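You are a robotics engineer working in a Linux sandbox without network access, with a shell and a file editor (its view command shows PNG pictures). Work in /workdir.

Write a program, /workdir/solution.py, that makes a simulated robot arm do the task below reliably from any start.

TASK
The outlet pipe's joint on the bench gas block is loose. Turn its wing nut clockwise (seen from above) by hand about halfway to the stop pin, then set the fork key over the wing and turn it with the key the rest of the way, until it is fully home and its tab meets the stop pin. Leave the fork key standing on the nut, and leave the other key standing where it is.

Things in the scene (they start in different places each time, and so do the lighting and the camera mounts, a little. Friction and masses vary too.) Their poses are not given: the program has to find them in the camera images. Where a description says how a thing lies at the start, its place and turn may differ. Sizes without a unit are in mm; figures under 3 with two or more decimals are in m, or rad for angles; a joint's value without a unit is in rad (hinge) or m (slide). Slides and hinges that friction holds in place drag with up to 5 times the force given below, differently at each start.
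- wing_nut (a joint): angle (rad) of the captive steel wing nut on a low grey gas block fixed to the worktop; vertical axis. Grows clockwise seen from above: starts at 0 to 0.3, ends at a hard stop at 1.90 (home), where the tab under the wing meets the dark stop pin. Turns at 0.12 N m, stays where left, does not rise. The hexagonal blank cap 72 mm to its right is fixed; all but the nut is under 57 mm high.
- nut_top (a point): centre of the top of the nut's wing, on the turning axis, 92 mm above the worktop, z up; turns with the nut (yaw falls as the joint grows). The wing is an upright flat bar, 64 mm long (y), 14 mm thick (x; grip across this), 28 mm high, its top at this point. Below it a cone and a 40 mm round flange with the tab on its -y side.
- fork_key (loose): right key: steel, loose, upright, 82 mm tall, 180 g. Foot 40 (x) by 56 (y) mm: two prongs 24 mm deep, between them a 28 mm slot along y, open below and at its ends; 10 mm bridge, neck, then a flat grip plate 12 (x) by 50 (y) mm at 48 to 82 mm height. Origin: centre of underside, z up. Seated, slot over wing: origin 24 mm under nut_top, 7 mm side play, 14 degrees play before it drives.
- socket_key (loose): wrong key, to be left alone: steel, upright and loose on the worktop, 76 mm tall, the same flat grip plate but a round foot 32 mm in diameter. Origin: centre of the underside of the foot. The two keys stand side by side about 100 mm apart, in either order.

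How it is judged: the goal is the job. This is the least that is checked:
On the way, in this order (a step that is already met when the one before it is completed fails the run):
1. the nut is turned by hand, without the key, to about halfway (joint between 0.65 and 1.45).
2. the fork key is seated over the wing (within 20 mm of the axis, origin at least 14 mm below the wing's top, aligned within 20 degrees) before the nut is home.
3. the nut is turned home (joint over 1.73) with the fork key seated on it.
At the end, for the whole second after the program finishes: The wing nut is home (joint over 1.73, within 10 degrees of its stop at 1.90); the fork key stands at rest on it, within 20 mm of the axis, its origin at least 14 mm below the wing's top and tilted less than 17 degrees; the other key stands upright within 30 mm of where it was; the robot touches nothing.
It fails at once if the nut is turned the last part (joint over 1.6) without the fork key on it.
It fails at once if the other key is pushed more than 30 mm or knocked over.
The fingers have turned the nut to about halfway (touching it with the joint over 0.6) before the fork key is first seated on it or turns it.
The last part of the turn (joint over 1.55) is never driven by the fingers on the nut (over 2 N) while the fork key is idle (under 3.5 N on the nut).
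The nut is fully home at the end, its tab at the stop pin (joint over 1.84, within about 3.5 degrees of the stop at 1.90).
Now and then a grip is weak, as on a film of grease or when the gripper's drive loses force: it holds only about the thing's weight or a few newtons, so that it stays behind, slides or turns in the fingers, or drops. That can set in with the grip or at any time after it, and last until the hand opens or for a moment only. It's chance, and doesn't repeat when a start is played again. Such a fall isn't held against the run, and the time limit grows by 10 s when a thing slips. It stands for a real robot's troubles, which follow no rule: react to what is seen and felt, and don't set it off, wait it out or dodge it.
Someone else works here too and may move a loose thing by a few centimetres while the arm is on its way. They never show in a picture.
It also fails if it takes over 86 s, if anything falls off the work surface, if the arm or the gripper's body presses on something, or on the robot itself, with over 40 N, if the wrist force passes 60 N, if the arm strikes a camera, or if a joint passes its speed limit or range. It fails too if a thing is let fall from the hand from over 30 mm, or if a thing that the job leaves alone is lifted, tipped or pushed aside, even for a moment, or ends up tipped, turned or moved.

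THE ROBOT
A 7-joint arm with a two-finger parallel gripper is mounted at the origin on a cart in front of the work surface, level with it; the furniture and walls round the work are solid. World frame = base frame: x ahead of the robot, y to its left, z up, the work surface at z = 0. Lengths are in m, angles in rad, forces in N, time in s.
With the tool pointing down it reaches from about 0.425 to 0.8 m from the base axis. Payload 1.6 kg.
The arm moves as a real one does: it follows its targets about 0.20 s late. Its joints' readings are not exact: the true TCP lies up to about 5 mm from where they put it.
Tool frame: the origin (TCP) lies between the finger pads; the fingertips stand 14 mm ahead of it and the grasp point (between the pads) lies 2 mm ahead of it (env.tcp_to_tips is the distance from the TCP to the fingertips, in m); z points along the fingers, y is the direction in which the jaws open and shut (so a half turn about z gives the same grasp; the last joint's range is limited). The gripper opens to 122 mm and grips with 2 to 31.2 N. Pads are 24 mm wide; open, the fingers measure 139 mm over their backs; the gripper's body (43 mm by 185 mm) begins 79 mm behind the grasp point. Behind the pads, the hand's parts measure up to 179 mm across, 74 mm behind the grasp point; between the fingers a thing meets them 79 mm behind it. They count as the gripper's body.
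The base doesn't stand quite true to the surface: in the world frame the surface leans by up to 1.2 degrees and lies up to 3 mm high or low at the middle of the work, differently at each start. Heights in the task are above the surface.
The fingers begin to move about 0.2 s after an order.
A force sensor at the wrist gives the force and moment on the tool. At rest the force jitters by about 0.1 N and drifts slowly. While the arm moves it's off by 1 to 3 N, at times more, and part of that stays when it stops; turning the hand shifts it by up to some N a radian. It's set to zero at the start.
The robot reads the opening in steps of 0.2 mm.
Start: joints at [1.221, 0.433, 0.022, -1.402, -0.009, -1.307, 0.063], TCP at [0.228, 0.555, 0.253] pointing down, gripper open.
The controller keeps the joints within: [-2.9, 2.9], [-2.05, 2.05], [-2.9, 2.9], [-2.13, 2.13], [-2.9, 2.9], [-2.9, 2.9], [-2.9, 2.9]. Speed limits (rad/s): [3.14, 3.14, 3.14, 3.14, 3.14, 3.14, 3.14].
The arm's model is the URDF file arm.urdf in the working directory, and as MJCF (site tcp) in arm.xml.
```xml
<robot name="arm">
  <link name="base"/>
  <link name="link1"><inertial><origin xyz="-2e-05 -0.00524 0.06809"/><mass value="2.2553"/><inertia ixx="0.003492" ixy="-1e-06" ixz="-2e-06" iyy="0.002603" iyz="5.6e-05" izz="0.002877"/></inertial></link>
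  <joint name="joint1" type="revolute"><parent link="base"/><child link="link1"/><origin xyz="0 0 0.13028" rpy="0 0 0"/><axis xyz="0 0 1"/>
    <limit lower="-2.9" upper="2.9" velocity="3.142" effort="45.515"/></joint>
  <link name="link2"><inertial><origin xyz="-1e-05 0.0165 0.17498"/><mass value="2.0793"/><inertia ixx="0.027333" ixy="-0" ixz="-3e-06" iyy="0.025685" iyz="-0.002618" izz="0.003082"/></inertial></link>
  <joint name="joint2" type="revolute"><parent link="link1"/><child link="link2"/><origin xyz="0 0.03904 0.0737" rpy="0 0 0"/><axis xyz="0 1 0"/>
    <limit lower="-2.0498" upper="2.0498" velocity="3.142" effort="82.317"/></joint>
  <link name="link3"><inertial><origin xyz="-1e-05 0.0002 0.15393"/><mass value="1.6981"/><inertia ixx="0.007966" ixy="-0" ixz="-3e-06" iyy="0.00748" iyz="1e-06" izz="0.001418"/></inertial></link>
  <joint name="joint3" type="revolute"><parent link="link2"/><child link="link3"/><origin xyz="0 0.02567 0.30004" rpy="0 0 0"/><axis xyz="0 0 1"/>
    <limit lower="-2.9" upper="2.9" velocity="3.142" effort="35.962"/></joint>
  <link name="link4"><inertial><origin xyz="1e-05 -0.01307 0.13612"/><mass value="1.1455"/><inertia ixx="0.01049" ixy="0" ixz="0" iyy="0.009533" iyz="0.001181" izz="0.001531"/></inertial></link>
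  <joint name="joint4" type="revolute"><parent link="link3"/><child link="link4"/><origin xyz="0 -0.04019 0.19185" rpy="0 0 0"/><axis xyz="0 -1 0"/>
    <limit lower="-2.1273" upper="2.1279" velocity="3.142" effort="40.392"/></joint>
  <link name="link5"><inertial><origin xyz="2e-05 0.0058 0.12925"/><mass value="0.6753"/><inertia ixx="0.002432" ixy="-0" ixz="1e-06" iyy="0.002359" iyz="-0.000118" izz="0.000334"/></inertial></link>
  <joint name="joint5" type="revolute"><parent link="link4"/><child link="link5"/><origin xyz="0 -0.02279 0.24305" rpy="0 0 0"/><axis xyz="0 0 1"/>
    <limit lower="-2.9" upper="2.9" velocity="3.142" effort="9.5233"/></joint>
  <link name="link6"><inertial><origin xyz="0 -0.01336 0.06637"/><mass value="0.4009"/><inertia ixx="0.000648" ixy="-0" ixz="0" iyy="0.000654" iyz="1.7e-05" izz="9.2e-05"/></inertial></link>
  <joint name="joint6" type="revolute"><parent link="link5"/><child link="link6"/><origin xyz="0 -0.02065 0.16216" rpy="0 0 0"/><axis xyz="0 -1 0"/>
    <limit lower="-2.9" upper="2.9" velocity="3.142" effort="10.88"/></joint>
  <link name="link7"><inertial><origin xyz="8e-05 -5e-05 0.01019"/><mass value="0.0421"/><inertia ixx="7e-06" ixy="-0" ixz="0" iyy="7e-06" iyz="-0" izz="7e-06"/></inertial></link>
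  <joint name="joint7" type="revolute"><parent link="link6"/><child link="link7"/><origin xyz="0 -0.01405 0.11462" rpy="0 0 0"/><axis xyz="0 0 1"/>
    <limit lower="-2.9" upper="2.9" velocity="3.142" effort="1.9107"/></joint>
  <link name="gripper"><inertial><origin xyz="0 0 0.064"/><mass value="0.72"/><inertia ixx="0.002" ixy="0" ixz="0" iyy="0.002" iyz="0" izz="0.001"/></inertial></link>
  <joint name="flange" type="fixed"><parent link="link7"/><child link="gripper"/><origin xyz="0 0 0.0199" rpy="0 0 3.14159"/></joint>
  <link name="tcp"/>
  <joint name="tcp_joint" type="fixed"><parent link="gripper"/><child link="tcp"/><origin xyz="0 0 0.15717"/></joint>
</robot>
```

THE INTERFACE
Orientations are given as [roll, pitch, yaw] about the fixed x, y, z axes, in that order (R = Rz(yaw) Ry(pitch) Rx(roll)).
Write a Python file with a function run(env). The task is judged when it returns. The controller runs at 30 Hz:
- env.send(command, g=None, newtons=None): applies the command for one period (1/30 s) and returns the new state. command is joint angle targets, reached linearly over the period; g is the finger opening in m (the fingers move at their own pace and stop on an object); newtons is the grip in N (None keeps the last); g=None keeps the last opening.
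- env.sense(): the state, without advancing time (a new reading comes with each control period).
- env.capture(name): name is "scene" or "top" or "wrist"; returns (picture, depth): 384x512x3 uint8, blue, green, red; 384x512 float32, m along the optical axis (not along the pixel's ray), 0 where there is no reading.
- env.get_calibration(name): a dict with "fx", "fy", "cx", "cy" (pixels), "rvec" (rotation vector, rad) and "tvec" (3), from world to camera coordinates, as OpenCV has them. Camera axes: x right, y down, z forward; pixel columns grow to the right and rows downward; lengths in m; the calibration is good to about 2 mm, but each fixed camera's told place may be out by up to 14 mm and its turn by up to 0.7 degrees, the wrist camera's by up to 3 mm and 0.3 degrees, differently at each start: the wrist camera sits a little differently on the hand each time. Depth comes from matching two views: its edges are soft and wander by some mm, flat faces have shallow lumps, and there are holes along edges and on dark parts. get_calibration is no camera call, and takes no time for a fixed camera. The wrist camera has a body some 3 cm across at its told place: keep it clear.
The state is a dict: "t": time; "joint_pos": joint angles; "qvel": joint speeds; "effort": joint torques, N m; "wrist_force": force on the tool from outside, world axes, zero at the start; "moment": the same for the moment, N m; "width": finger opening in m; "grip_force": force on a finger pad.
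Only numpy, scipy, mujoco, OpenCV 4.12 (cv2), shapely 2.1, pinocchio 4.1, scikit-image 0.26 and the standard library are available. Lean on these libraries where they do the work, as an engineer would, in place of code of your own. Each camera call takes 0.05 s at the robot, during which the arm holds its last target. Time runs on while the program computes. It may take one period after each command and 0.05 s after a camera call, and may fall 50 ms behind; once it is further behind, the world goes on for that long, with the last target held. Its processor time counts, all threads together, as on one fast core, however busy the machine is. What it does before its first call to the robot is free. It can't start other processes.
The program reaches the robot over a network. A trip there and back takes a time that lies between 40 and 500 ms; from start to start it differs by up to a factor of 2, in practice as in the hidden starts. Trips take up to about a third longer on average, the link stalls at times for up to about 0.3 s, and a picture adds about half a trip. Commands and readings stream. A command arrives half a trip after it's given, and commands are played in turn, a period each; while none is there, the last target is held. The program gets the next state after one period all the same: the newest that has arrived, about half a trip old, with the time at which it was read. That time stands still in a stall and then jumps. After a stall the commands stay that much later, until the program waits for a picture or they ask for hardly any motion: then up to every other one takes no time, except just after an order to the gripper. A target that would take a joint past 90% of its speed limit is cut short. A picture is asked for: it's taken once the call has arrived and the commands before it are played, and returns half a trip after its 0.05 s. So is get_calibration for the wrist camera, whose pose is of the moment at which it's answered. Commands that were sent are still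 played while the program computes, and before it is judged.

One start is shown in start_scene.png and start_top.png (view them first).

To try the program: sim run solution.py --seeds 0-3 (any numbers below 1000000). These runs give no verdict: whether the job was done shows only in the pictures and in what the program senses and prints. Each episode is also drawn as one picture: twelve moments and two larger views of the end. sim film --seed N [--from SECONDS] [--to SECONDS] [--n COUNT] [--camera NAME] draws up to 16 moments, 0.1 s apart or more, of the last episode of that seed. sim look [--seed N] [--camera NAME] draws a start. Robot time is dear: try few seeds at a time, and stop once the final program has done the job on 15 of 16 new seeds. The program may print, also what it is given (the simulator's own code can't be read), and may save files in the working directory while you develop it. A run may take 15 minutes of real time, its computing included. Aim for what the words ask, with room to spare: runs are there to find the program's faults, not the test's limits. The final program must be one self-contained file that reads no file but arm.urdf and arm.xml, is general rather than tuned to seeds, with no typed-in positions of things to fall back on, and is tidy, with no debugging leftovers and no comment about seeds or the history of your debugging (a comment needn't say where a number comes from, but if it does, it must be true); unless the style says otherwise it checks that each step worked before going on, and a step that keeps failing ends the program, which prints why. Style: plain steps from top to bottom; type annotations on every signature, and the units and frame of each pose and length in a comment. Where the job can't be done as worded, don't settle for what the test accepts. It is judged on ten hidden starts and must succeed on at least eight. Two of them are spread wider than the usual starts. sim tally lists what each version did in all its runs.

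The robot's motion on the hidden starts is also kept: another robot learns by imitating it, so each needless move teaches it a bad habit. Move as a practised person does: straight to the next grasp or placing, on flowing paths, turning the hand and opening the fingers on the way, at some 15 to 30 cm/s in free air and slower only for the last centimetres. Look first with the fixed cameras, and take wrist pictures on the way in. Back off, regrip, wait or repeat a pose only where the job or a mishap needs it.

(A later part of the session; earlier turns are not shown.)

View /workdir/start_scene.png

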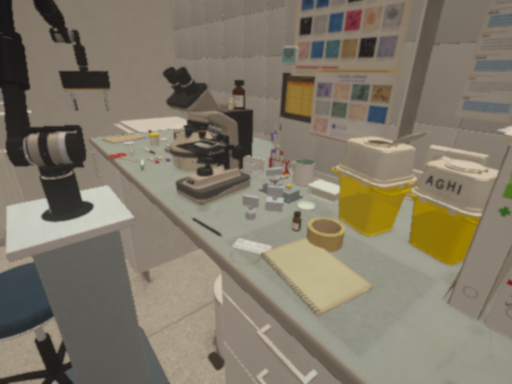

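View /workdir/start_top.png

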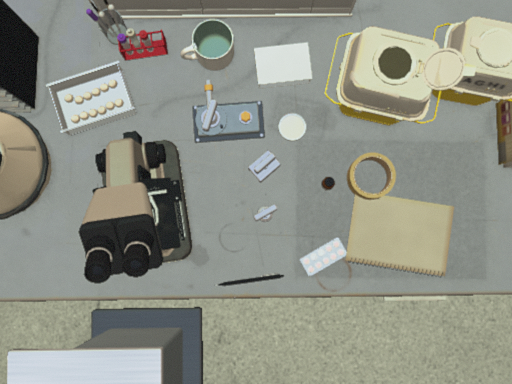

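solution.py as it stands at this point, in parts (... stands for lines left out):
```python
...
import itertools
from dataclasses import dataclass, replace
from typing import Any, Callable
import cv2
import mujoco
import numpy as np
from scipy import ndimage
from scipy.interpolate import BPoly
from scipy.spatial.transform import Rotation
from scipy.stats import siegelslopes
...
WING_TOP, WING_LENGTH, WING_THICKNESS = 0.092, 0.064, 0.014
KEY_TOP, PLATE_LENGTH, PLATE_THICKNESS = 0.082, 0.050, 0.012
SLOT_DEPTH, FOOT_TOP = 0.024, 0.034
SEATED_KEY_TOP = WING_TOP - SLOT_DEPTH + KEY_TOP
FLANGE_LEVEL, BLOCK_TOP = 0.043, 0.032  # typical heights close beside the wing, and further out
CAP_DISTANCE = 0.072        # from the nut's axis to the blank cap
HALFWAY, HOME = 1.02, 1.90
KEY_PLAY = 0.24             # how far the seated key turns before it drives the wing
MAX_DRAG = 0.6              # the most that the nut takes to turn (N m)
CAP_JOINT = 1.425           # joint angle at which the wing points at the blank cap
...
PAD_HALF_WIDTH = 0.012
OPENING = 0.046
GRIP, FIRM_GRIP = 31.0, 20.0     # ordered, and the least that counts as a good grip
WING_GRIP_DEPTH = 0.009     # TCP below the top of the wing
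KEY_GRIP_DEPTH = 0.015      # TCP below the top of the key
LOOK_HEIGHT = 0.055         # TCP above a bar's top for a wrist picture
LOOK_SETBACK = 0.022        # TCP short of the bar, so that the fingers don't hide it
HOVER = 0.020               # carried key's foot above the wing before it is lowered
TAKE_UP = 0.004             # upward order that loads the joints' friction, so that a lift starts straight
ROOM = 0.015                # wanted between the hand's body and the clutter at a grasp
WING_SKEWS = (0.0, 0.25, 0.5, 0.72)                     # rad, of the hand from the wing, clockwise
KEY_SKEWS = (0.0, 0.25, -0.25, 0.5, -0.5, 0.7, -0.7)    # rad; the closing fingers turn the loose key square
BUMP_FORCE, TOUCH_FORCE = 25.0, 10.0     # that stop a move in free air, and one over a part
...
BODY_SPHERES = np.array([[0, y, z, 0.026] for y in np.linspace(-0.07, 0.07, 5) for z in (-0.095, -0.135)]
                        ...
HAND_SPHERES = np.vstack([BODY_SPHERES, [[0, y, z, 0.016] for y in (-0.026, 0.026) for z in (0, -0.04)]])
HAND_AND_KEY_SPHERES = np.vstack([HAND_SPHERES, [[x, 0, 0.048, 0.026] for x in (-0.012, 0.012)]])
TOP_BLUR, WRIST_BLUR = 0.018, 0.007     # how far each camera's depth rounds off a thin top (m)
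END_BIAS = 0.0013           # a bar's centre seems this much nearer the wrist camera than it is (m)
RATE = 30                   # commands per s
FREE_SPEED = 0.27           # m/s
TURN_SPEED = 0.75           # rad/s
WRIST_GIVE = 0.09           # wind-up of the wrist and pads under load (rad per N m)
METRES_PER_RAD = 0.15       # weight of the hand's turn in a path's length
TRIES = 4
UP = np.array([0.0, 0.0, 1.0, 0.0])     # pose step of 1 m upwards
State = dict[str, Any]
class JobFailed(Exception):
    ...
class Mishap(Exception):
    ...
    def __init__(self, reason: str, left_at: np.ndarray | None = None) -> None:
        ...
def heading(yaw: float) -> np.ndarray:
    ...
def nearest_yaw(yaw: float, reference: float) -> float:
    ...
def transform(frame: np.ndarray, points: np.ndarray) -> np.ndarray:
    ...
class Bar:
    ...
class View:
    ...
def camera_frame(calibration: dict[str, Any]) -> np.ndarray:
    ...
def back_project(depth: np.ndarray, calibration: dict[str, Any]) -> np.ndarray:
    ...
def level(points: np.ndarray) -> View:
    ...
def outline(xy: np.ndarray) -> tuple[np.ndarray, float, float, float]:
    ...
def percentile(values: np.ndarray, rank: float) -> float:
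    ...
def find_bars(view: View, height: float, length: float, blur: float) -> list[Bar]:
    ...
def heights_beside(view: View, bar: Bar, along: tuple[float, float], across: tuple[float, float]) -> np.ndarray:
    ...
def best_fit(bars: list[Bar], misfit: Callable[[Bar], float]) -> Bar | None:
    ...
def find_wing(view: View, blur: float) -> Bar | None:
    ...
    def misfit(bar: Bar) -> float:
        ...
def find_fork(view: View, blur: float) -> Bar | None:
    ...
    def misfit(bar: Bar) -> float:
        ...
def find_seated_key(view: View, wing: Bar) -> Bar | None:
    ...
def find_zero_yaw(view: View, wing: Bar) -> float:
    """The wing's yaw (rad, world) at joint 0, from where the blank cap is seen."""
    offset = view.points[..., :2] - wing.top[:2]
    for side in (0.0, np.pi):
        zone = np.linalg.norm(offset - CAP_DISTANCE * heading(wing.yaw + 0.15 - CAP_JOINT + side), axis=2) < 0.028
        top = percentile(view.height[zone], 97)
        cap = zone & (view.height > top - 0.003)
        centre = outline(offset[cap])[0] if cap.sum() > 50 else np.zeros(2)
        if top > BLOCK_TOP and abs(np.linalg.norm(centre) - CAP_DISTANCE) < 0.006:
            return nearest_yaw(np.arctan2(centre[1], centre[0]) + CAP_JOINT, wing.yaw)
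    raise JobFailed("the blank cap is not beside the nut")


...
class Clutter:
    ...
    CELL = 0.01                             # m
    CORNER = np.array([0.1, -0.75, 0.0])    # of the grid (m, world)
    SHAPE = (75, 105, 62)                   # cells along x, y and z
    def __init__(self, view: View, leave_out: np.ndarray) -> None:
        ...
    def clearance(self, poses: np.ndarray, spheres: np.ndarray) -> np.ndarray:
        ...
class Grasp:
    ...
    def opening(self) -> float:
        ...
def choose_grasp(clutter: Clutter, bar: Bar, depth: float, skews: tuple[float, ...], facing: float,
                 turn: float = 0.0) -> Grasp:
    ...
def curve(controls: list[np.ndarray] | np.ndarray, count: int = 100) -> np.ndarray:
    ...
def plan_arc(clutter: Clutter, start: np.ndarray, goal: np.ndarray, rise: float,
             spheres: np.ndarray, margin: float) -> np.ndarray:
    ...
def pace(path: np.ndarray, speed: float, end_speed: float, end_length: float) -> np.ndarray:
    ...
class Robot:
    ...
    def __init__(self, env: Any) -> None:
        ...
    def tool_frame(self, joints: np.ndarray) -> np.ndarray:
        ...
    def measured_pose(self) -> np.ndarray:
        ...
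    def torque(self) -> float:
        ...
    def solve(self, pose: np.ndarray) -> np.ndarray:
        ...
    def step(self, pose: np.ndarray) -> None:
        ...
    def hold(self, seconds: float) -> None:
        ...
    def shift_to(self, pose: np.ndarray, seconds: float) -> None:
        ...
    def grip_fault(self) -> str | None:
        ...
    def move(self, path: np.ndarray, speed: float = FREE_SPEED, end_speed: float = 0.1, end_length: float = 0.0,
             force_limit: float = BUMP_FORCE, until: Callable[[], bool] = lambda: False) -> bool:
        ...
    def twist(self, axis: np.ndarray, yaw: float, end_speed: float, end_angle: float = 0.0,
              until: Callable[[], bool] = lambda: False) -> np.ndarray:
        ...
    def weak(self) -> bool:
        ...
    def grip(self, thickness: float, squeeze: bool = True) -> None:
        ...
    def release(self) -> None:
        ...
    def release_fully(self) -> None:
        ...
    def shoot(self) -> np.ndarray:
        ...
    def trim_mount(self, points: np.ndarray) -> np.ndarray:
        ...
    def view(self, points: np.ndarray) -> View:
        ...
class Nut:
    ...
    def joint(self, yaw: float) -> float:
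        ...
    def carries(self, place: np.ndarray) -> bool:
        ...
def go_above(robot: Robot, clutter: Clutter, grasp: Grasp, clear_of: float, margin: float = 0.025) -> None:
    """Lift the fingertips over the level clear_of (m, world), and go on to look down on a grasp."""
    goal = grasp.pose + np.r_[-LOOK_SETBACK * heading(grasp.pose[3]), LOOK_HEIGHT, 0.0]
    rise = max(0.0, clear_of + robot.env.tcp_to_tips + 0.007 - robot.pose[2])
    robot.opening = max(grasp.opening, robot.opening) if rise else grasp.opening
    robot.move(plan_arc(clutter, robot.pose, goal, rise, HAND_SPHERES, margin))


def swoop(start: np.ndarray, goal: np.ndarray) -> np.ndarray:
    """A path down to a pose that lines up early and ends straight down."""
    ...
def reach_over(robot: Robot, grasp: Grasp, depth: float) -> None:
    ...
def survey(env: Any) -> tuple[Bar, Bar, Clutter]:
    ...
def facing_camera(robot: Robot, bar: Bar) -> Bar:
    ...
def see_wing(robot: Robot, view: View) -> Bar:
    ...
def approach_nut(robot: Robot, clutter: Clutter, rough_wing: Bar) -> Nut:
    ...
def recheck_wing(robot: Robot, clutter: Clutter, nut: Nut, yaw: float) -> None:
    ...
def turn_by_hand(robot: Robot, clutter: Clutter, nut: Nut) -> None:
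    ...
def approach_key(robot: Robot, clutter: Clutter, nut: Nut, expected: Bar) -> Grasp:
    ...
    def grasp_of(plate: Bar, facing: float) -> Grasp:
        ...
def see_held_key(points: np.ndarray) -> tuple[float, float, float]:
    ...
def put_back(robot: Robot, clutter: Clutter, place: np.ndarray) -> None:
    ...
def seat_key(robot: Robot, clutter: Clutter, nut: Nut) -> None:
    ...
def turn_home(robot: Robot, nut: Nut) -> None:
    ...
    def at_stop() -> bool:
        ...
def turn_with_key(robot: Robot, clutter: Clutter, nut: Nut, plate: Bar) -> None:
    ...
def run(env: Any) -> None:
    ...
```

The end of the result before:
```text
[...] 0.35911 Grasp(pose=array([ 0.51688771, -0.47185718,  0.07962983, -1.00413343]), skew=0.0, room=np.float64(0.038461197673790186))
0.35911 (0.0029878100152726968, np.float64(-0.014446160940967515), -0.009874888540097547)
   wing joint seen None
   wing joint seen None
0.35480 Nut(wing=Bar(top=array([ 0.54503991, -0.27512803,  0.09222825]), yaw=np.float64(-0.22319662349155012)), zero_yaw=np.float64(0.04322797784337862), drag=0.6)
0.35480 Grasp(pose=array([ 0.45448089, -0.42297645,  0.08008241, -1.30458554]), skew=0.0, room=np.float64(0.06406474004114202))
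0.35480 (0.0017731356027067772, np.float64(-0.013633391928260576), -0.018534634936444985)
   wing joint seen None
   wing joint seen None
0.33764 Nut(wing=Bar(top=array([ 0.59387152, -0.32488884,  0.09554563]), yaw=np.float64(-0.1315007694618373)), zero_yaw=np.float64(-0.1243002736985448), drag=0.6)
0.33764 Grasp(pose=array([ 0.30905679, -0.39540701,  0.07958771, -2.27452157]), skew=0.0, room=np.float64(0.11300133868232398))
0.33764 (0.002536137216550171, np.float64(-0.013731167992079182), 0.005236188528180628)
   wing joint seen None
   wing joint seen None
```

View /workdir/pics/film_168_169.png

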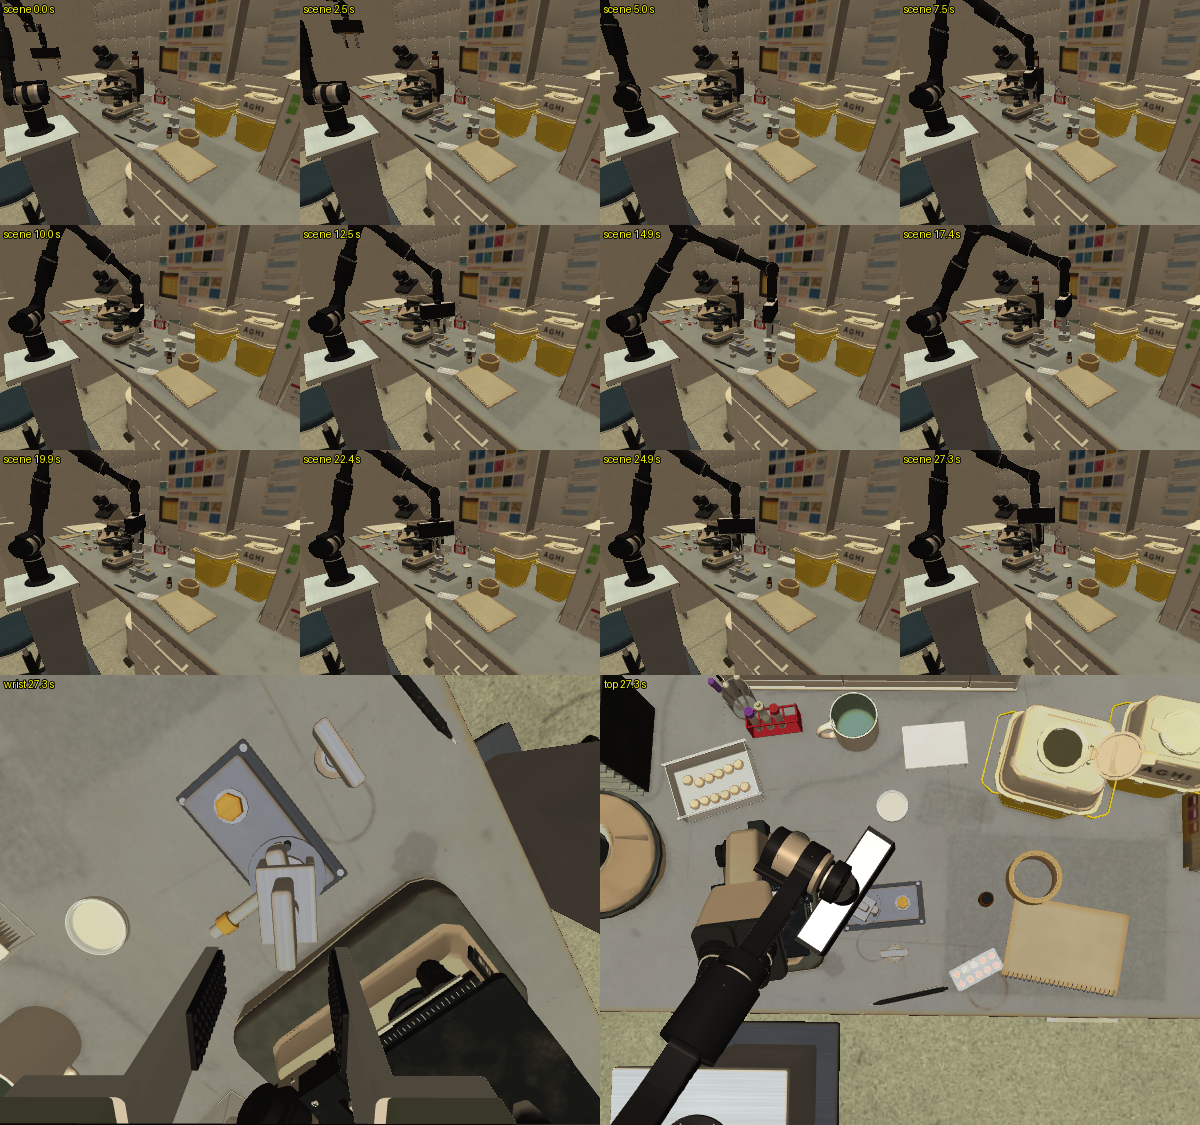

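```bash
cd /workdir && sim film --seed 24 --from 12.5 --to 16.25 --n 16 --camera wrist; sim film --seed 24 --from 4 --to 22 --n 6 --camera top
```

```text
picture: /workdir/pics/part_18_24.png
picture: /workdir/pics/part_19_24.png
```

View /workdir/pics/part_18_24.png

View /workdir/pics/part_19_24.png

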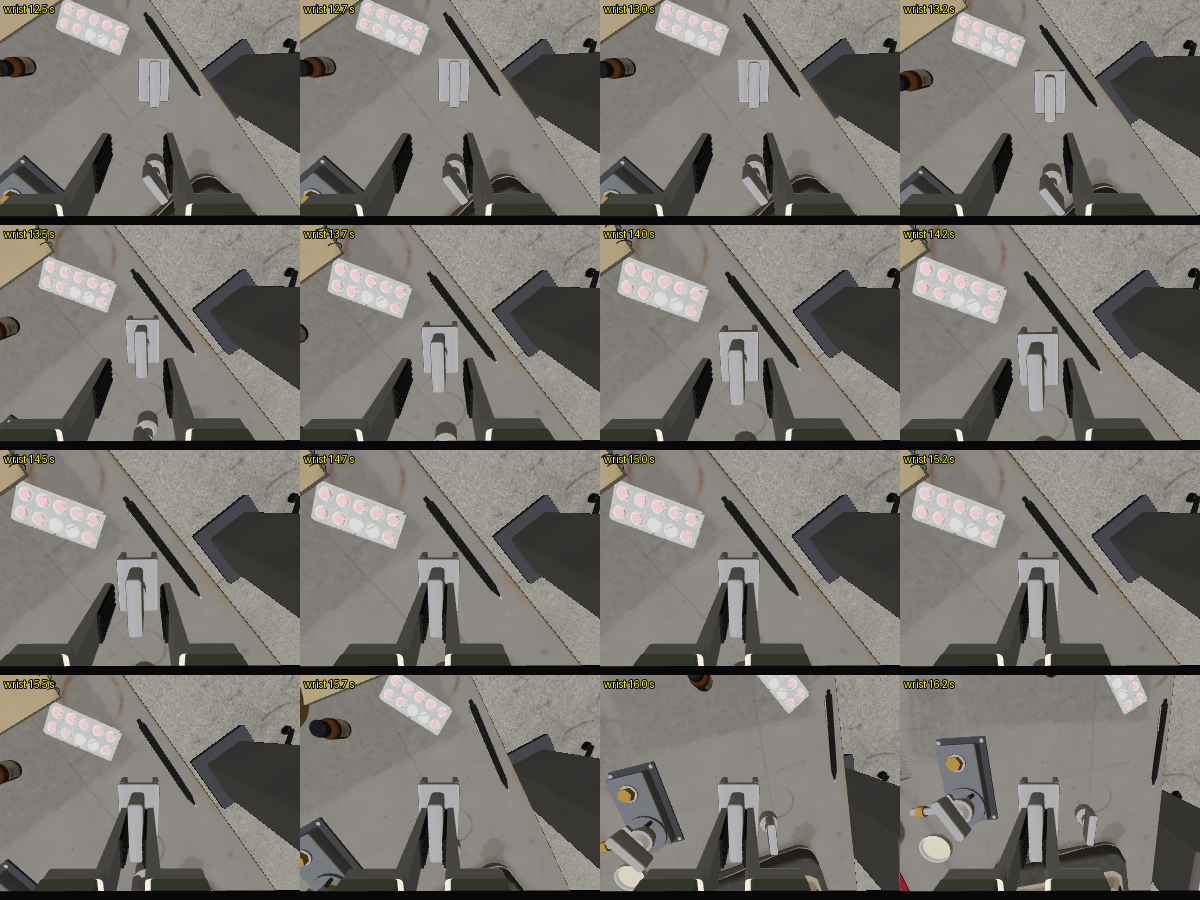

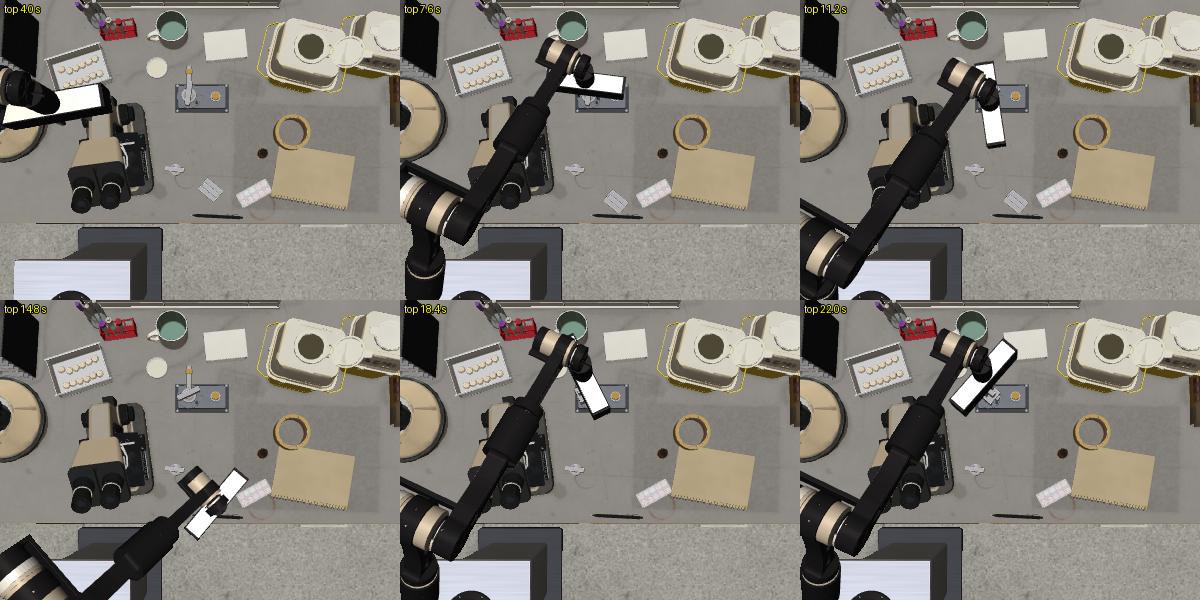

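```bash
cd /workdir && sim film --seed 24 --from 0.1 --to 24 --n 16 --camera top; python -c "
import cv2,numpy as np,glob,os
f=max(glob.glob('pics/part_*_24.png'),key=os.path.getmtime);im=cv2.imread(f);print(im.shape)
h,w=225,300
for i in range(16):
    t=im[i//4*h:(i//4+1)*h,i%4*w:(i%4+1)*w].astype(float).mean(2)
    p=np.clip(100-t[157:166,140:188],0,None);y,x=np.indices(p.shape)
    print('%.1f'%(.1+i*23.9/15),'%.2f %.2f %.0f'%((p*x).sum()/p.sum(),(p*y).sum()/p.sum(),p.sum()))
"
```

```text
picture: /workdir/pics/part_20_24.png
(900, 1200, 3)
0.1 23.01 4.95 5454
1.7 23.01 4.95 5454
3.3 23.01 4.95 5454
4.9 23.01 4.95 5454
6.5 23.01 4.95 5454
8.1 23.01 4.95 5454
9.7 23.01 4.95 5454
11.3 23.01 4.95 5454
12.8 22.72 4.93 5541
14.4 19.27 2.94 9055
16.0 23.01 4.95 5454
17.6 23.01 4.95 5454
19.2 23.01 4.95 5454
20.8 23.01 4.95 5454
22.4 23.01 4.95 5454
24.0 23.01 4.95 5454
```

```bash
cd /workdir && cat > dif.py <<'E'
import cv2,numpy as np,subprocess,sys,re
out=[]
for s in sys.argv[1:]:
    o=subprocess.run(f'sim film --seed {s} --from 0.1 --to 60 --n 2 --camera top',shell=True,capture_output=True,text=True).stdout
    im=cv2.imread(re.search(r'/\S+png',o).group());h,w=im.shape[:2];a,b=im[:,:w//2],im[:,w//2:]
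    d=cv2.absdiff(a,b).max(2);v=(a*.5).astype(np.uint8);v[d>12]=(0,0,255);cv2.putText(v,s,(10,60),0,1,(255,255,255),2);out.append(v)
while len(out)%3: out.append(out[0]*0)
cv2.imwrite('/tmp/dif.png',np.vstack([np.hstack(out[i:i+3]) for i in range(0,len(out),3)]));print(out[0].shape)
E
python dif.py 24 103 107 110 127 132 169
```

View /tmp/dif.png

```text
(450, 600, 3)
```

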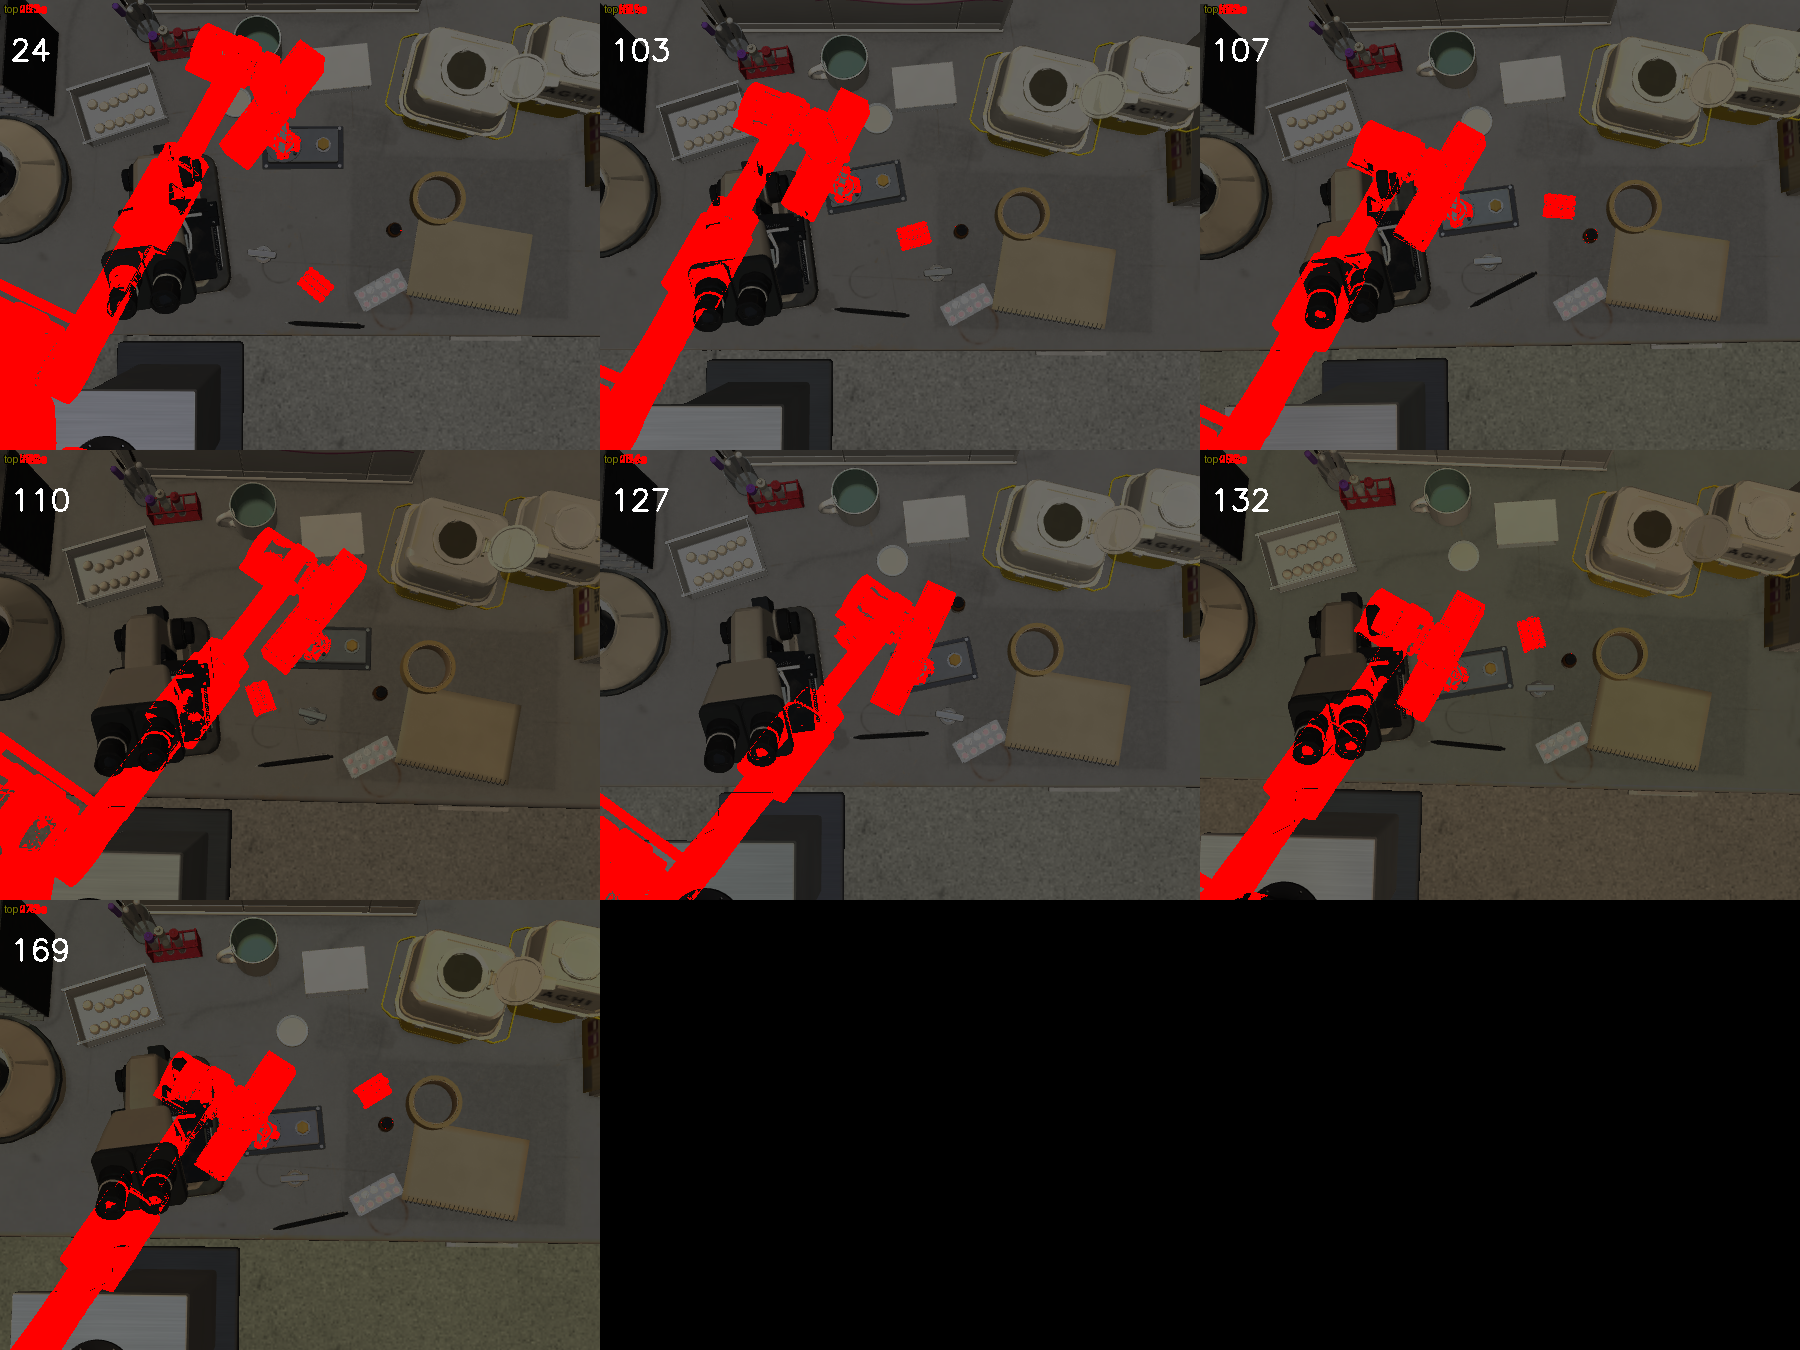

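```bash
cd /workdir && sim film --seed 107 --from 0.1 --to 24 --n 16 --camera top; sim film --seed 107 --from 12.5 --to 17 --n 16 --camera wrist; python -c "
import cv2,numpy as np,glob,os
f=sorted(glob.glob('pics/part_*_107.png'),key=os.path.getmtime)[-2];im=cv2.imread(f);print(im.shape)
h,w=225,300
for i in range(16):
    t=im[i//4*h:(i//4+1)*h,i%4*w:(i%4+1)*w].astype(float).mean(2)
    p=np.clip(90-t[111:125,188:202],0,None);y,x=np.indices(p.shape)
    print('%.1f'%(.1+i*23.9/15),'%.2f %.2f %.0f'%((p*x).sum()/p.sum(),(p*y).sum()/p.sum(),p.sum()))
"
```

```text
picture: /workdir/pics/part_28_107.png
picture: /workdir/pics/part_29_107.png
(900, 1200, 3)
0.1 6.72 6.41 2448
1.7 6.68 6.44 2412
3.3 6.65 6.46 2391
4.9 6.65 6.46 2390
6.5 6.65 6.46 2390
8.1 6.65 6.46 2391
9.7 6.65 6.46 2391
11.3 6.65 6.46 2391
12.8 6.65 6.46 2391
14.4 6.13 6.81 2643
16.0 6.27 6.55 2536
17.6 6.65 6.46 2391
19.2 6.65 6.46 2391
20.8 6.65 6.46 2391
22.4 6.65 6.46 2391
24.0 6.65 6.46 2391
```

```bash
cd /workdir && python - <<'E'
s=open('solution.py').read()
def rep(a,b):
    global s
    assert s.count(a)==1,(s.count(a),a)
    s=s.replace(a,b)
rep('''    """Lift the fingertips over the level clear_of (m, world), and go on to look down on a grasp."""
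    goal = grasp.pose + np.r_[-LOOK_SETBACK * heading(grasp.pose[3]), LOOK_HEIGHT, 0.0]
''','''    """Lift the fingertips over the level clear_of (m, world), and go on to look down on a grasp.

    To keep the margin (m) from tall clutter, the hand may look from a little to one side.
    """
    look = grasp.pose + np.r_[-LOOK_SETBACK * heading(grasp.pose[3]), LOOK_HEIGHT, 0.0]
    spots = look + [np.r_[aside * heading(yaw), 0.0, 0.0]
                    for aside in (0.0, 0.01, 0.02) for yaw in np.arange(8) * np.pi / 4]
    goal = spots[np.argmax(np.minimum(clutter.clearance(spots, BODY_SPHERES), min(margin, 0.04)))]
''')
rep('''    robot.opening = max(grasp.opening, robot.opening) if rise else grasp.opening
''','''    robot.opening = max(grasp.opening, robot.opening) if rise else grasp.opening    # never narrower round a part
''')
rep('''        if top > BLOCK_TOP and abs''','''        if BLOCK_TOP < top < WING_TOP and abs''')
open('solution.py','w').write(s)
E
awk 'length>120{print FILENAME": "FNR}' solution.py; sed -n 19,62p solution.py; sed -n '/^class Nut/,$p' solution.py; sim run solution.py --seeds 103,152,175,172 2>&1 | grep -v drawn
```

```text
# The parts: sizes and heights above the worktop in m; joint angles in rad, clockwise from above.
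WING_TOP, WING_LENGTH, WING_THICKNESS = 0.092, 0.064, 0.014
KEY_TOP, PLATE_LENGTH, PLATE_THICKNESS = 0.082, 0.050, 0.012
SLOT_DEPTH, FOOT_TOP = 0.024, 0.034
SEATED_KEY_TOP = WING_TOP - SLOT_DEPTH + KEY_TOP
FLANGE_LEVEL, BLOCK_TOP = 0.043, 0.032  # typical heights close beside the wing, and further out
CAP_DISTANCE = 0.072        # from the nut's axis to the blank cap
HALFWAY, HOME = 1.02, 1.90
KEY_PLAY = 0.24             # how far the seated key turns before it drives the wing
MAX_DRAG = 0.6              # the most that the nut takes to turn (N m)
CAP_JOINT = 1.425           # joint angle at which the wing points at the blank cap

# The hand (m, N).
PAD_HALF_WIDTH = 0.012
OPENING = 0.046
GRIP, FIRM_GRIP = 31.0, 20.0     # ordered, and the least that counts as a good grip
WING_GRIP_DEPTH = 0.009     # TCP below the top of the wing
KEY_GRIP_DEPTH = 0.015      # TCP below the top of the key
LOOK_HEIGHT = 0.055         # TCP above a bar's top for a wrist picture
LOOK_SETBACK = 0.022        # TCP short of the bar, so that the fingers don't hide it
HOVER = 0.020               # carried key's foot above the wing before it is lowered
TAKE_UP = 0.004             # upward order that loads the joints' friction, so that a lift starts straight
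ROOM = 0.015                # wanted between the hand's body and the clutter at a grasp
WING_SKEWS = (0.0, 0.25, 0.5, 0.72)                     # rad, of the hand from the wing, clockwise
KEY_SKEWS = (0.0, 0.25, -0.25, 0.5, -0.5, 0.7, -0.7)    # rad; the closing fingers turn the loose key square
BUMP_FORCE, TOUCH_FORCE = 25.0, 10.0     # that stop a move in free air, and one over a part

# Spheres [x, y, z, radius] round the hand and round a carried key's foot (m, tool frame).
BODY_SPHERES = np.array([[0, y, z, 0.026] for y in np.linspace(-0.07, 0.07, 5) for z in (-0.095, -0.135)]
                        + [[0.08, 0.009, -0.137, 0.025], [0, 0, -0.2, 0.04], [0, 0, -0.29, 0.065]])
HAND_SPHERES = np.vstack([BODY_SPHERES, [[0, y, z, 0.016] for y in (-0.026, 0.026) for z in (0, -0.04)]])
HAND_AND_KEY_SPHERES = np.vstack([HAND_SPHERES, [[x, 0, 0.048, 0.026] for x in (-0.012, 0.012)]])

TOP_BLUR, WRIST_BLUR = 0.018, 0.007     # how far each camera's depth rounds off a thin top (m)
END_BIAS = 0.0013           # a bar's centre seems this much nearer the wrist camera than it is (m)
RATE = 30                   # commands per s
FREE_SPEED = 0.27           # m/s
TURN_SPEED = 0.75           # rad/s
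WRIST_GIVE = 0.09           # wind-up of the wrist and pads under load (rad per N m)
METRES_PER_RAD = 0.15       # weight of the hand's turn in a path's length
TRIES = 4
UP = np.array([0.0, 0.0, 1.0, 0.0])     # pose step of 1 m upwards

State = dict[str, Any]
class Nut:
    """What is known of the wing nut."""
    wing: Bar
    zero_yaw: float         # the wing's yaw at joint 0 (rad, world)
    drag: float = MAX_DRAG  # torque that turns it (N m)

    def joint(self, yaw: float) -> float:
        """The joint angle (rad) at which the wing has this yaw."""
        return self.zero_yaw - yaw

    def carries(self, place: np.ndarray) -> bool:
        """Whether a key at this place (m, world) is on the nut."""
        return bool(np.linalg.norm(place[:2] - self.wing.top[:2]) < 0.03)


def go_above(robot: Robot, clutter: Clutter, grasp: Grasp, clear_of: float, margin: float = 0.025) -> None:
    """Lift the fingertips over the level clear_of (m, world), and go on to look down on a grasp.

    To keep the margin (m) from tall clutter, the hand may look from a little to one side.
    """
    look = grasp.pose + np.r_[-LOOK_SETBACK * heading(grasp.pose[3]), LOOK_HEIGHT, 0.0]
    spots = look + [np.r_[aside * heading(yaw), 0.0, 0.0]
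                    for aside in (0.0, 0.01, 0.02) for yaw in np.arange(8) * np.pi / 4]
    goal = spots[np.argmax(np.minimum(clutter.clearance(spots, BODY_SPHERES), min(margin, 0.04)))]
    rise = max(0.0, clear_of + robot.env.tcp_to_tips + 0.007 - robot.pose[2])
    robot.opening = max(grasp.opening, robot.opening) if rise else grasp.opening    # never narrower round a part
    robot.move(plan_arc(clutter, robot.pose, goal, rise, HAND_SPHERES, margin))


def swoop(start: np.ndarray, goal: np.ndarray) -> np.ndarray:
    """A path down to a pose that lines up early and ends straight down."""
    drop = start[2] - goal[2]
    return curve([start, goal + 0.9 * drop * UP, goal + 0.65 * drop * UP, goal])


def reach_over(robot: Robot, grasp: Grasp, depth: float) -> None:
    """Lower the open fingers round a bar until the TCP is this deep (m) under its top."""
    if grasp.room < -0.006:     # more than the map may be out
        raise JobFailed("the things round the part leave no room for the hand")
    robot.opening = robot.open_width = grasp.opening
    robot.move(swoop(robot.pose, grasp.pose - depth * UP),
               speed=0.15, end_speed=0.05, end_length=0.025, force_limit=TOUCH_FORCE)


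def survey(env: Any) -> tuple[Bar, Bar, Clutter]:
    """Find the wing, the fork key's plate and the clutter with the top camera."""
    calibration = env.get_calibration("top")
    for _ in range(TRIES):
        view = level(transform(camera_frame(calibration), back_project(env.capture("top")[1], calibration)))
        wing, fork = find_wing(view, TOP_BLUR), find_fork(view, TOP_BLUR)
        if wing and fork:
            wing.top[2], fork.top[2] = WING_TOP, KEY_TOP
            # Of the two ways to hold the wing, take the one that leaves the wrist room to turn.
            wing.yaw = nearest_yaw(wing.yaw, np.arctan2(wing.top[1], wing.top[0]) + 0.6)
            return wing, fork, Clutter(view, fork.top)
    raise JobFailed("the top camera does not show both the wing nut and the fork key")


def facing_camera(robot: Robot, bar: Bar) -> Bar:
    """A bar from a wrist picture, its yaw the one nearest the hand's and its centre corrected."""
    yaw = nearest_yaw(bar.yaw, robot.pose[3])
    return Bar(bar.top - np.r_[END_BIAS * heading(robot.pose[3]), 0.0], yaw)


def see_wing(robot: Robot, view: View) -> Bar:
    """The wing in a wrist view."""
    wing = find_wing(view, WRIST_BLUR)
    if wing is None:
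        raise JobFailed("the wrist camera does not show the wing")
    return facing_camera(robot, wing)


def approach_nut(robot: Robot, clutter: Clutter, rough_wing: Bar) -> Nut:
    """Fly to the nut, measure it from close by, and line the top camera's map up with it."""
    grasp = choose_grasp(clutter, rough_wing, WING_GRIP_DEPTH, WING_SKEWS, rough_wing.yaw, turn=HALFWAY - 0.15)
    go_above(robot, clutter, grasp, clear_of=0.0, margin=0.07)
    view = robot.view(robot.trim_mount(robot.shoot()))
    wing = see_wing(robot, view)
    clutter.shift = wing.top - rough_wing.top
    return Nut(wing, find_zero_yaw(view, wing))


def recheck_wing(robot: Robot, clutter: Clutter, nut: Nut, yaw: float) -> None:
    """Look at the wing again, with the hand at this yaw."""
    go_above(robot, clutter, Grasp(np.r_[nut.wing.top, yaw]), clear_of=nut.wing.top[2])
    nut.wing = see_wing(robot, robot.view(robot.shoot()))


def turn_by_hand(robot: Robot, clutter: Clutter, nut: Nut) -> None:
    """Grip the wing and turn it halfway. Ends with the fingers open."""
    halfway_yaw = nut.zero_yaw - HALFWAY
    for _ in range(TRIES):
        turn = nut.wing.yaw - halfway_yaw
        grasp = choose_grasp(clutter, nut.wing, WING_GRIP_DEPTH, WING_SKEWS, nut.wing.yaw, turn)
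        # Askew, the fingers stop just short of the wing and push it round with the edges of their pads.
        lead = grasp.skew + 0.1 if grasp.skew else 0.0
        width = WING_THICKNESS / np.cos(lead) + 2 * PAD_HALF_WIDTH * np.tan(lead)
        try:
            reach_over(robot, grasp, WING_GRIP_DEPTH)
            robot.grip(width, squeeze=not grasp.skew)
            torques = robot.twist(nut.wing.top, halfway_yaw - lead, end_speed=0.4)
            if robot.state["width"] > width + 0.0015:
                raise Mishap("the wing lags behind the fingers")
            if turn > 0.6:      # far enough for steady readings
                nut.drag = percentile(torques, 90)
            nut.wing.yaw = halfway_yaw + WRIST_GIVE * nut.drag
            robot.shift_to(np.r_[robot.pose[:3], nut.wing.yaw - lead], 0.17)    # takes the load off
            robot.release()
            return
        except Mishap as mishap:
            print(f"Turning by hand: {mishap}; looking again.")
        robot.release_fully()
        recheck_wing(robot, clutter, nut, robot.pose[3])
        if nut.joint(nut.wing.yaw) > HALFWAY - 0.15:
            return
    raise JobFailed("the fingers could not turn the nut halfway")


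def approach_key(robot: Robot, clutter: Clutter, nut: Nut, expected: Bar) -> Grasp:
    """Go above the fork key, find it from close by, and return how to take it."""
    def grasp_of(plate: Bar, facing: float) -> Grasp:
        return choose_grasp(clutter, plate, KEY_GRIP_DEPTH, (0.0,) if nut.carries(plate.top) else KEY_SKEWS, facing)

    clear_of = max(nut.wing.top[2], expected.top[2])
    for _ in range(TRIES):
        go_above(robot, clutter, grasp_of(expected, nut.wing.yaw), clear_of)
        view = robot.view(robot.shoot())
        plate = find_seated_key(view, nut.wing) or find_fork(view, WRIST_BLUR)
        if plate is None:
            expected = replace(expected, top=expected.top + [0.0, 0.0, 0.05])    # for a wider view
            continue
        plate = facing_camera(robot, plate)
        grasp = grasp_of(plate, robot.pose[3])
        if np.linalg.norm(plate.top - expected.top) < 0.055 and abs(grasp.pose[3] - robot.pose[3]) < 0.6:
            return grasp
        expected, clear_of = plate, max(clear_of, plate.top[2])
    raise JobFailed("the fork key is not standing anywhere in view")


def see_held_key(points: np.ndarray) -> tuple[float, float, float]:
    """From a picture's points: x and z of the held plate's top centre (m, tool frame), and its tilt (rad)."""
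    x, y, z = np.moveaxis(points, -1, 0)
    between_pads = (np.abs(y) < 0.003) & (np.abs(x) < 0.05) & (z > -0.04) & (z < 0.016)
    x, z = x[between_pads], z[between_pads]
    middle = np.abs(x) < 0.012
    if middle.sum() < 60:
        raise Mishap("the key is not upright in the fingers")
    slope, offset = siegelslopes(z[middle][::4], x[middle][::4])
    face = x[np.abs(z - offset - slope * x) < 0.003]
    if abs(slope) > 0.4:
        raise Mishap("the key is not upright in the fingers")
    centre = float(np.mean(np.percentile(face, [2, 98])))
    return centre, offset + slope * centre, float(np.arctan(slope))


def put_back(robot: Robot, clutter: Clutter, place: np.ndarray) -> None:
    """Stand the held key where it was gripped (pose), feeling for the worktop, and let go."""
    robot.move(plan_arc(clutter, robot.pose, place + 0.04 * UP, 0.03, HAND_AND_KEY_SPHERES, 0.025))
    rest = robot.state["wrist_force"][2]
    if not robot.move(np.array([robot.pose, place]), speed=0.02,
                      until=lambda: robot.state["wrist_force"][2] > rest + 5.0):
        robot.shift_to(robot.measured_pose(), 0.13)
    robot.release_fully()


def seat_key(robot: Robot, clutter: Clutter, nut: Nut) -> None:
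    """Carry the gripped key to the nut and lower its slot over the wing."""
    pick = robot.pose.copy()
    key_top = np.r_[nut.wing.top, nut.wing.yaw] + (KEY_TOP - SLOT_DEPTH) * UP   # when seated
    hover = key_top + (SLOT_DEPTH + HOVER - KEY_GRIP_DEPTH) * UP
    try:
        # A grip that weakens as the lift begins is given up while the key is still low.
        lifted = robot.move(plan_arc(clutter, pick, hover, 0.035, HAND_AND_KEY_SPHERES, 0.025),
                            until=lambda: robot.weak() and robot.pose[2] < pick[2] + 0.022)
        if lifted:
            along, down, tilt = see_held_key(robot.shoot())
            along -= (KEY_TOP - SLOT_DEPTH) * np.sin(tilt)      # from the plate's top to the slot
            goal = key_top + np.r_[-along * heading(nut.wing.yaw), down + 0.001 + 0.025 * abs(tilt), 0.0]
            robot.move(swoop(robot.pose, goal), speed=0.1, end_speed=0.03, end_length=SLOT_DEPTH + 0.004,
                       force_limit=TOUCH_FORCE)
    except Mishap as mishap:
        if robot.grip_fault():
            raise
        put_back(robot, clutter, pick)
        recheck_wing(robot, clutter, nut, nut.wing.yaw)
        raise Mishap(f"{mishap}, so the key was put back", pick) from mishap
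    if not lifted:
        robot.shift_to(pick, 0.3)
        robot.hold(0.2)
        raise Mishap("the grip went weak")
    if abs(tilt) > 0.12:
        raise Mishap("the key hangs askew in the fingers")


def turn_home(robot: Robot, nut: Nut) -> None:
    """Turn the seated key until the stop is felt where it should be, then take the load off."""
    home_yaw = nut.zero_yaw - HOME - KEY_PLAY      # of the key, with the tab at the pin

    def at_stop() -> bool:
        return robot.torque() > nut.drag + 0.15 and robot.measured_pose()[3] < home_yaw + 0.08

    robot.twist(nut.wing.top, home_yaw - 0.18, end_speed=0.08, end_angle=0.21, until=at_stop)
    felt, stop_yaw = at_stop(), robot.measured_pose()[3]
    robot.shift_to(np.r_[robot.pose[:3], stop_yaw + 0.06], 0.27)
    if not felt:
        raise Mishap("the stop was not felt")
    print(f"Stop felt at joint {nut.joint(stop_yaw) - KEY_PLAY:.2f} rad.")


def turn_with_key(robot: Robot, clutter: Clutter, nut: Nut, plate: Bar) -> None:
    """Fetch the fork key, seat it, turn the nut home, and check that the key is left standing."""
    for _ in range(TRIES):
        grasp = approach_key(robot, clutter, nut, plate)
        try:
            reach_over(robot, grasp, KEY_GRIP_DEPTH)
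            if nut.carries(grasp.pose):
                robot.grip(PLATE_THICKNESS)
                robot.shift_to(np.r_[nut.wing.top[:2], robot.pose[2:]], 0.4)    # centres it on the axis
            else:
                robot.step(robot.pose + TAKE_UP * UP)
                robot.grip(PLATE_THICKNESS)
                seat_key(robot, clutter, nut)
            turn_home(robot, nut)
            robot.release()
            robot.move(np.array([robot.pose, robot.pose + (KEY_GRIP_DEPTH + LOOK_HEIGHT) * UP]))
            left = find_seated_key(robot.view(robot.shoot()), nut.wing)
            if left is None or np.linalg.norm((left.top - nut.wing.top)[:2]) > 0.014:
                raise Mishap("the key is not standing squarely on the nut")
            return
        except Mishap as mishap:
            print(f"Turning with the key: {mishap}; looking again.")
            left_at = robot.measured_pose() if mishap.left_at is None else mishap.left_at
        robot.release_fully()
        plate = Bar(np.r_[left_at[:2], SEATED_KEY_TOP if nut.carries(left_at) else KEY_TOP], left_at[3])
    raise JobFailed("the key could not turn the nut home")


def run(env: Any) -> None:
    """Do the job, or print why it could not be done."""
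    try:
        robot = Robot(env)
        rough_wing, rough_plate, clutter = survey(env)
        nut = approach_nut(robot, clutter, rough_wing)
        turn_by_hand(robot, clutter, nut)
        turn_with_key(robot, clutter, nut, replace(rough_plate, top=rough_plate.top + clutter.shift))
        print("Done: the nut is home and the fork key stands on it.")
    except (JobFailed, Mishap) as failure:
        print(f"Stopped: {failure}.")
seed 103: ran (25.1 s)
  peaks (forces smoothed over 0.04 s; joint_speed as a share of its limit): {'wrist_N': 5.7, 'joint_speed': 0.28}; upsets: ['fork_key was moved 18 mm at 5.3 s']
  printed:
    Stop felt at joint 1.91 rad.
    Done: the nut is home and the fork key stands on it.
seed 152: ran (14.12 s, 0.12 s of it while the program computed)
  peaks (forces smoothed over 0.04 s; joint_speed as a share of its limit): {'wrist_N': 2.21, 'joint_speed': 0.46}; upsets: ['fork_key was moved 19 mm at 5.4 s']
  printed:
    Stopped: the things round the part leave no room for the hand.
seed 175: ran (24.24 s, 0.08 s of it while the program computed)
  peaks (forces smoothed over 0.04 s; joint_speed as a share of its limit): {'wrist_N': 3.91, 'joint_speed': 0.44}; upsets: ['fork_key was moved 21 mm at 5.2 s']
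  printed:
    Stop felt at joint 1.91 rad.
    Done: the nut is home and the fork key stands on it.
seed 172: ran (25.78 s, 0.2 s of it while the program computed)
  peaks (forces smoothed over 0.04 s; joint_speed as a share of its limit): {'wrist_N': 5.73, 'joint_speed': 0.3}; upsets: ['fork_key was moved 19 mm at 5.7 s']
  printed:
    Stop felt at joint 1.95 rad.
    Done: the nut is home and the fork key stands on it.
4 run
```

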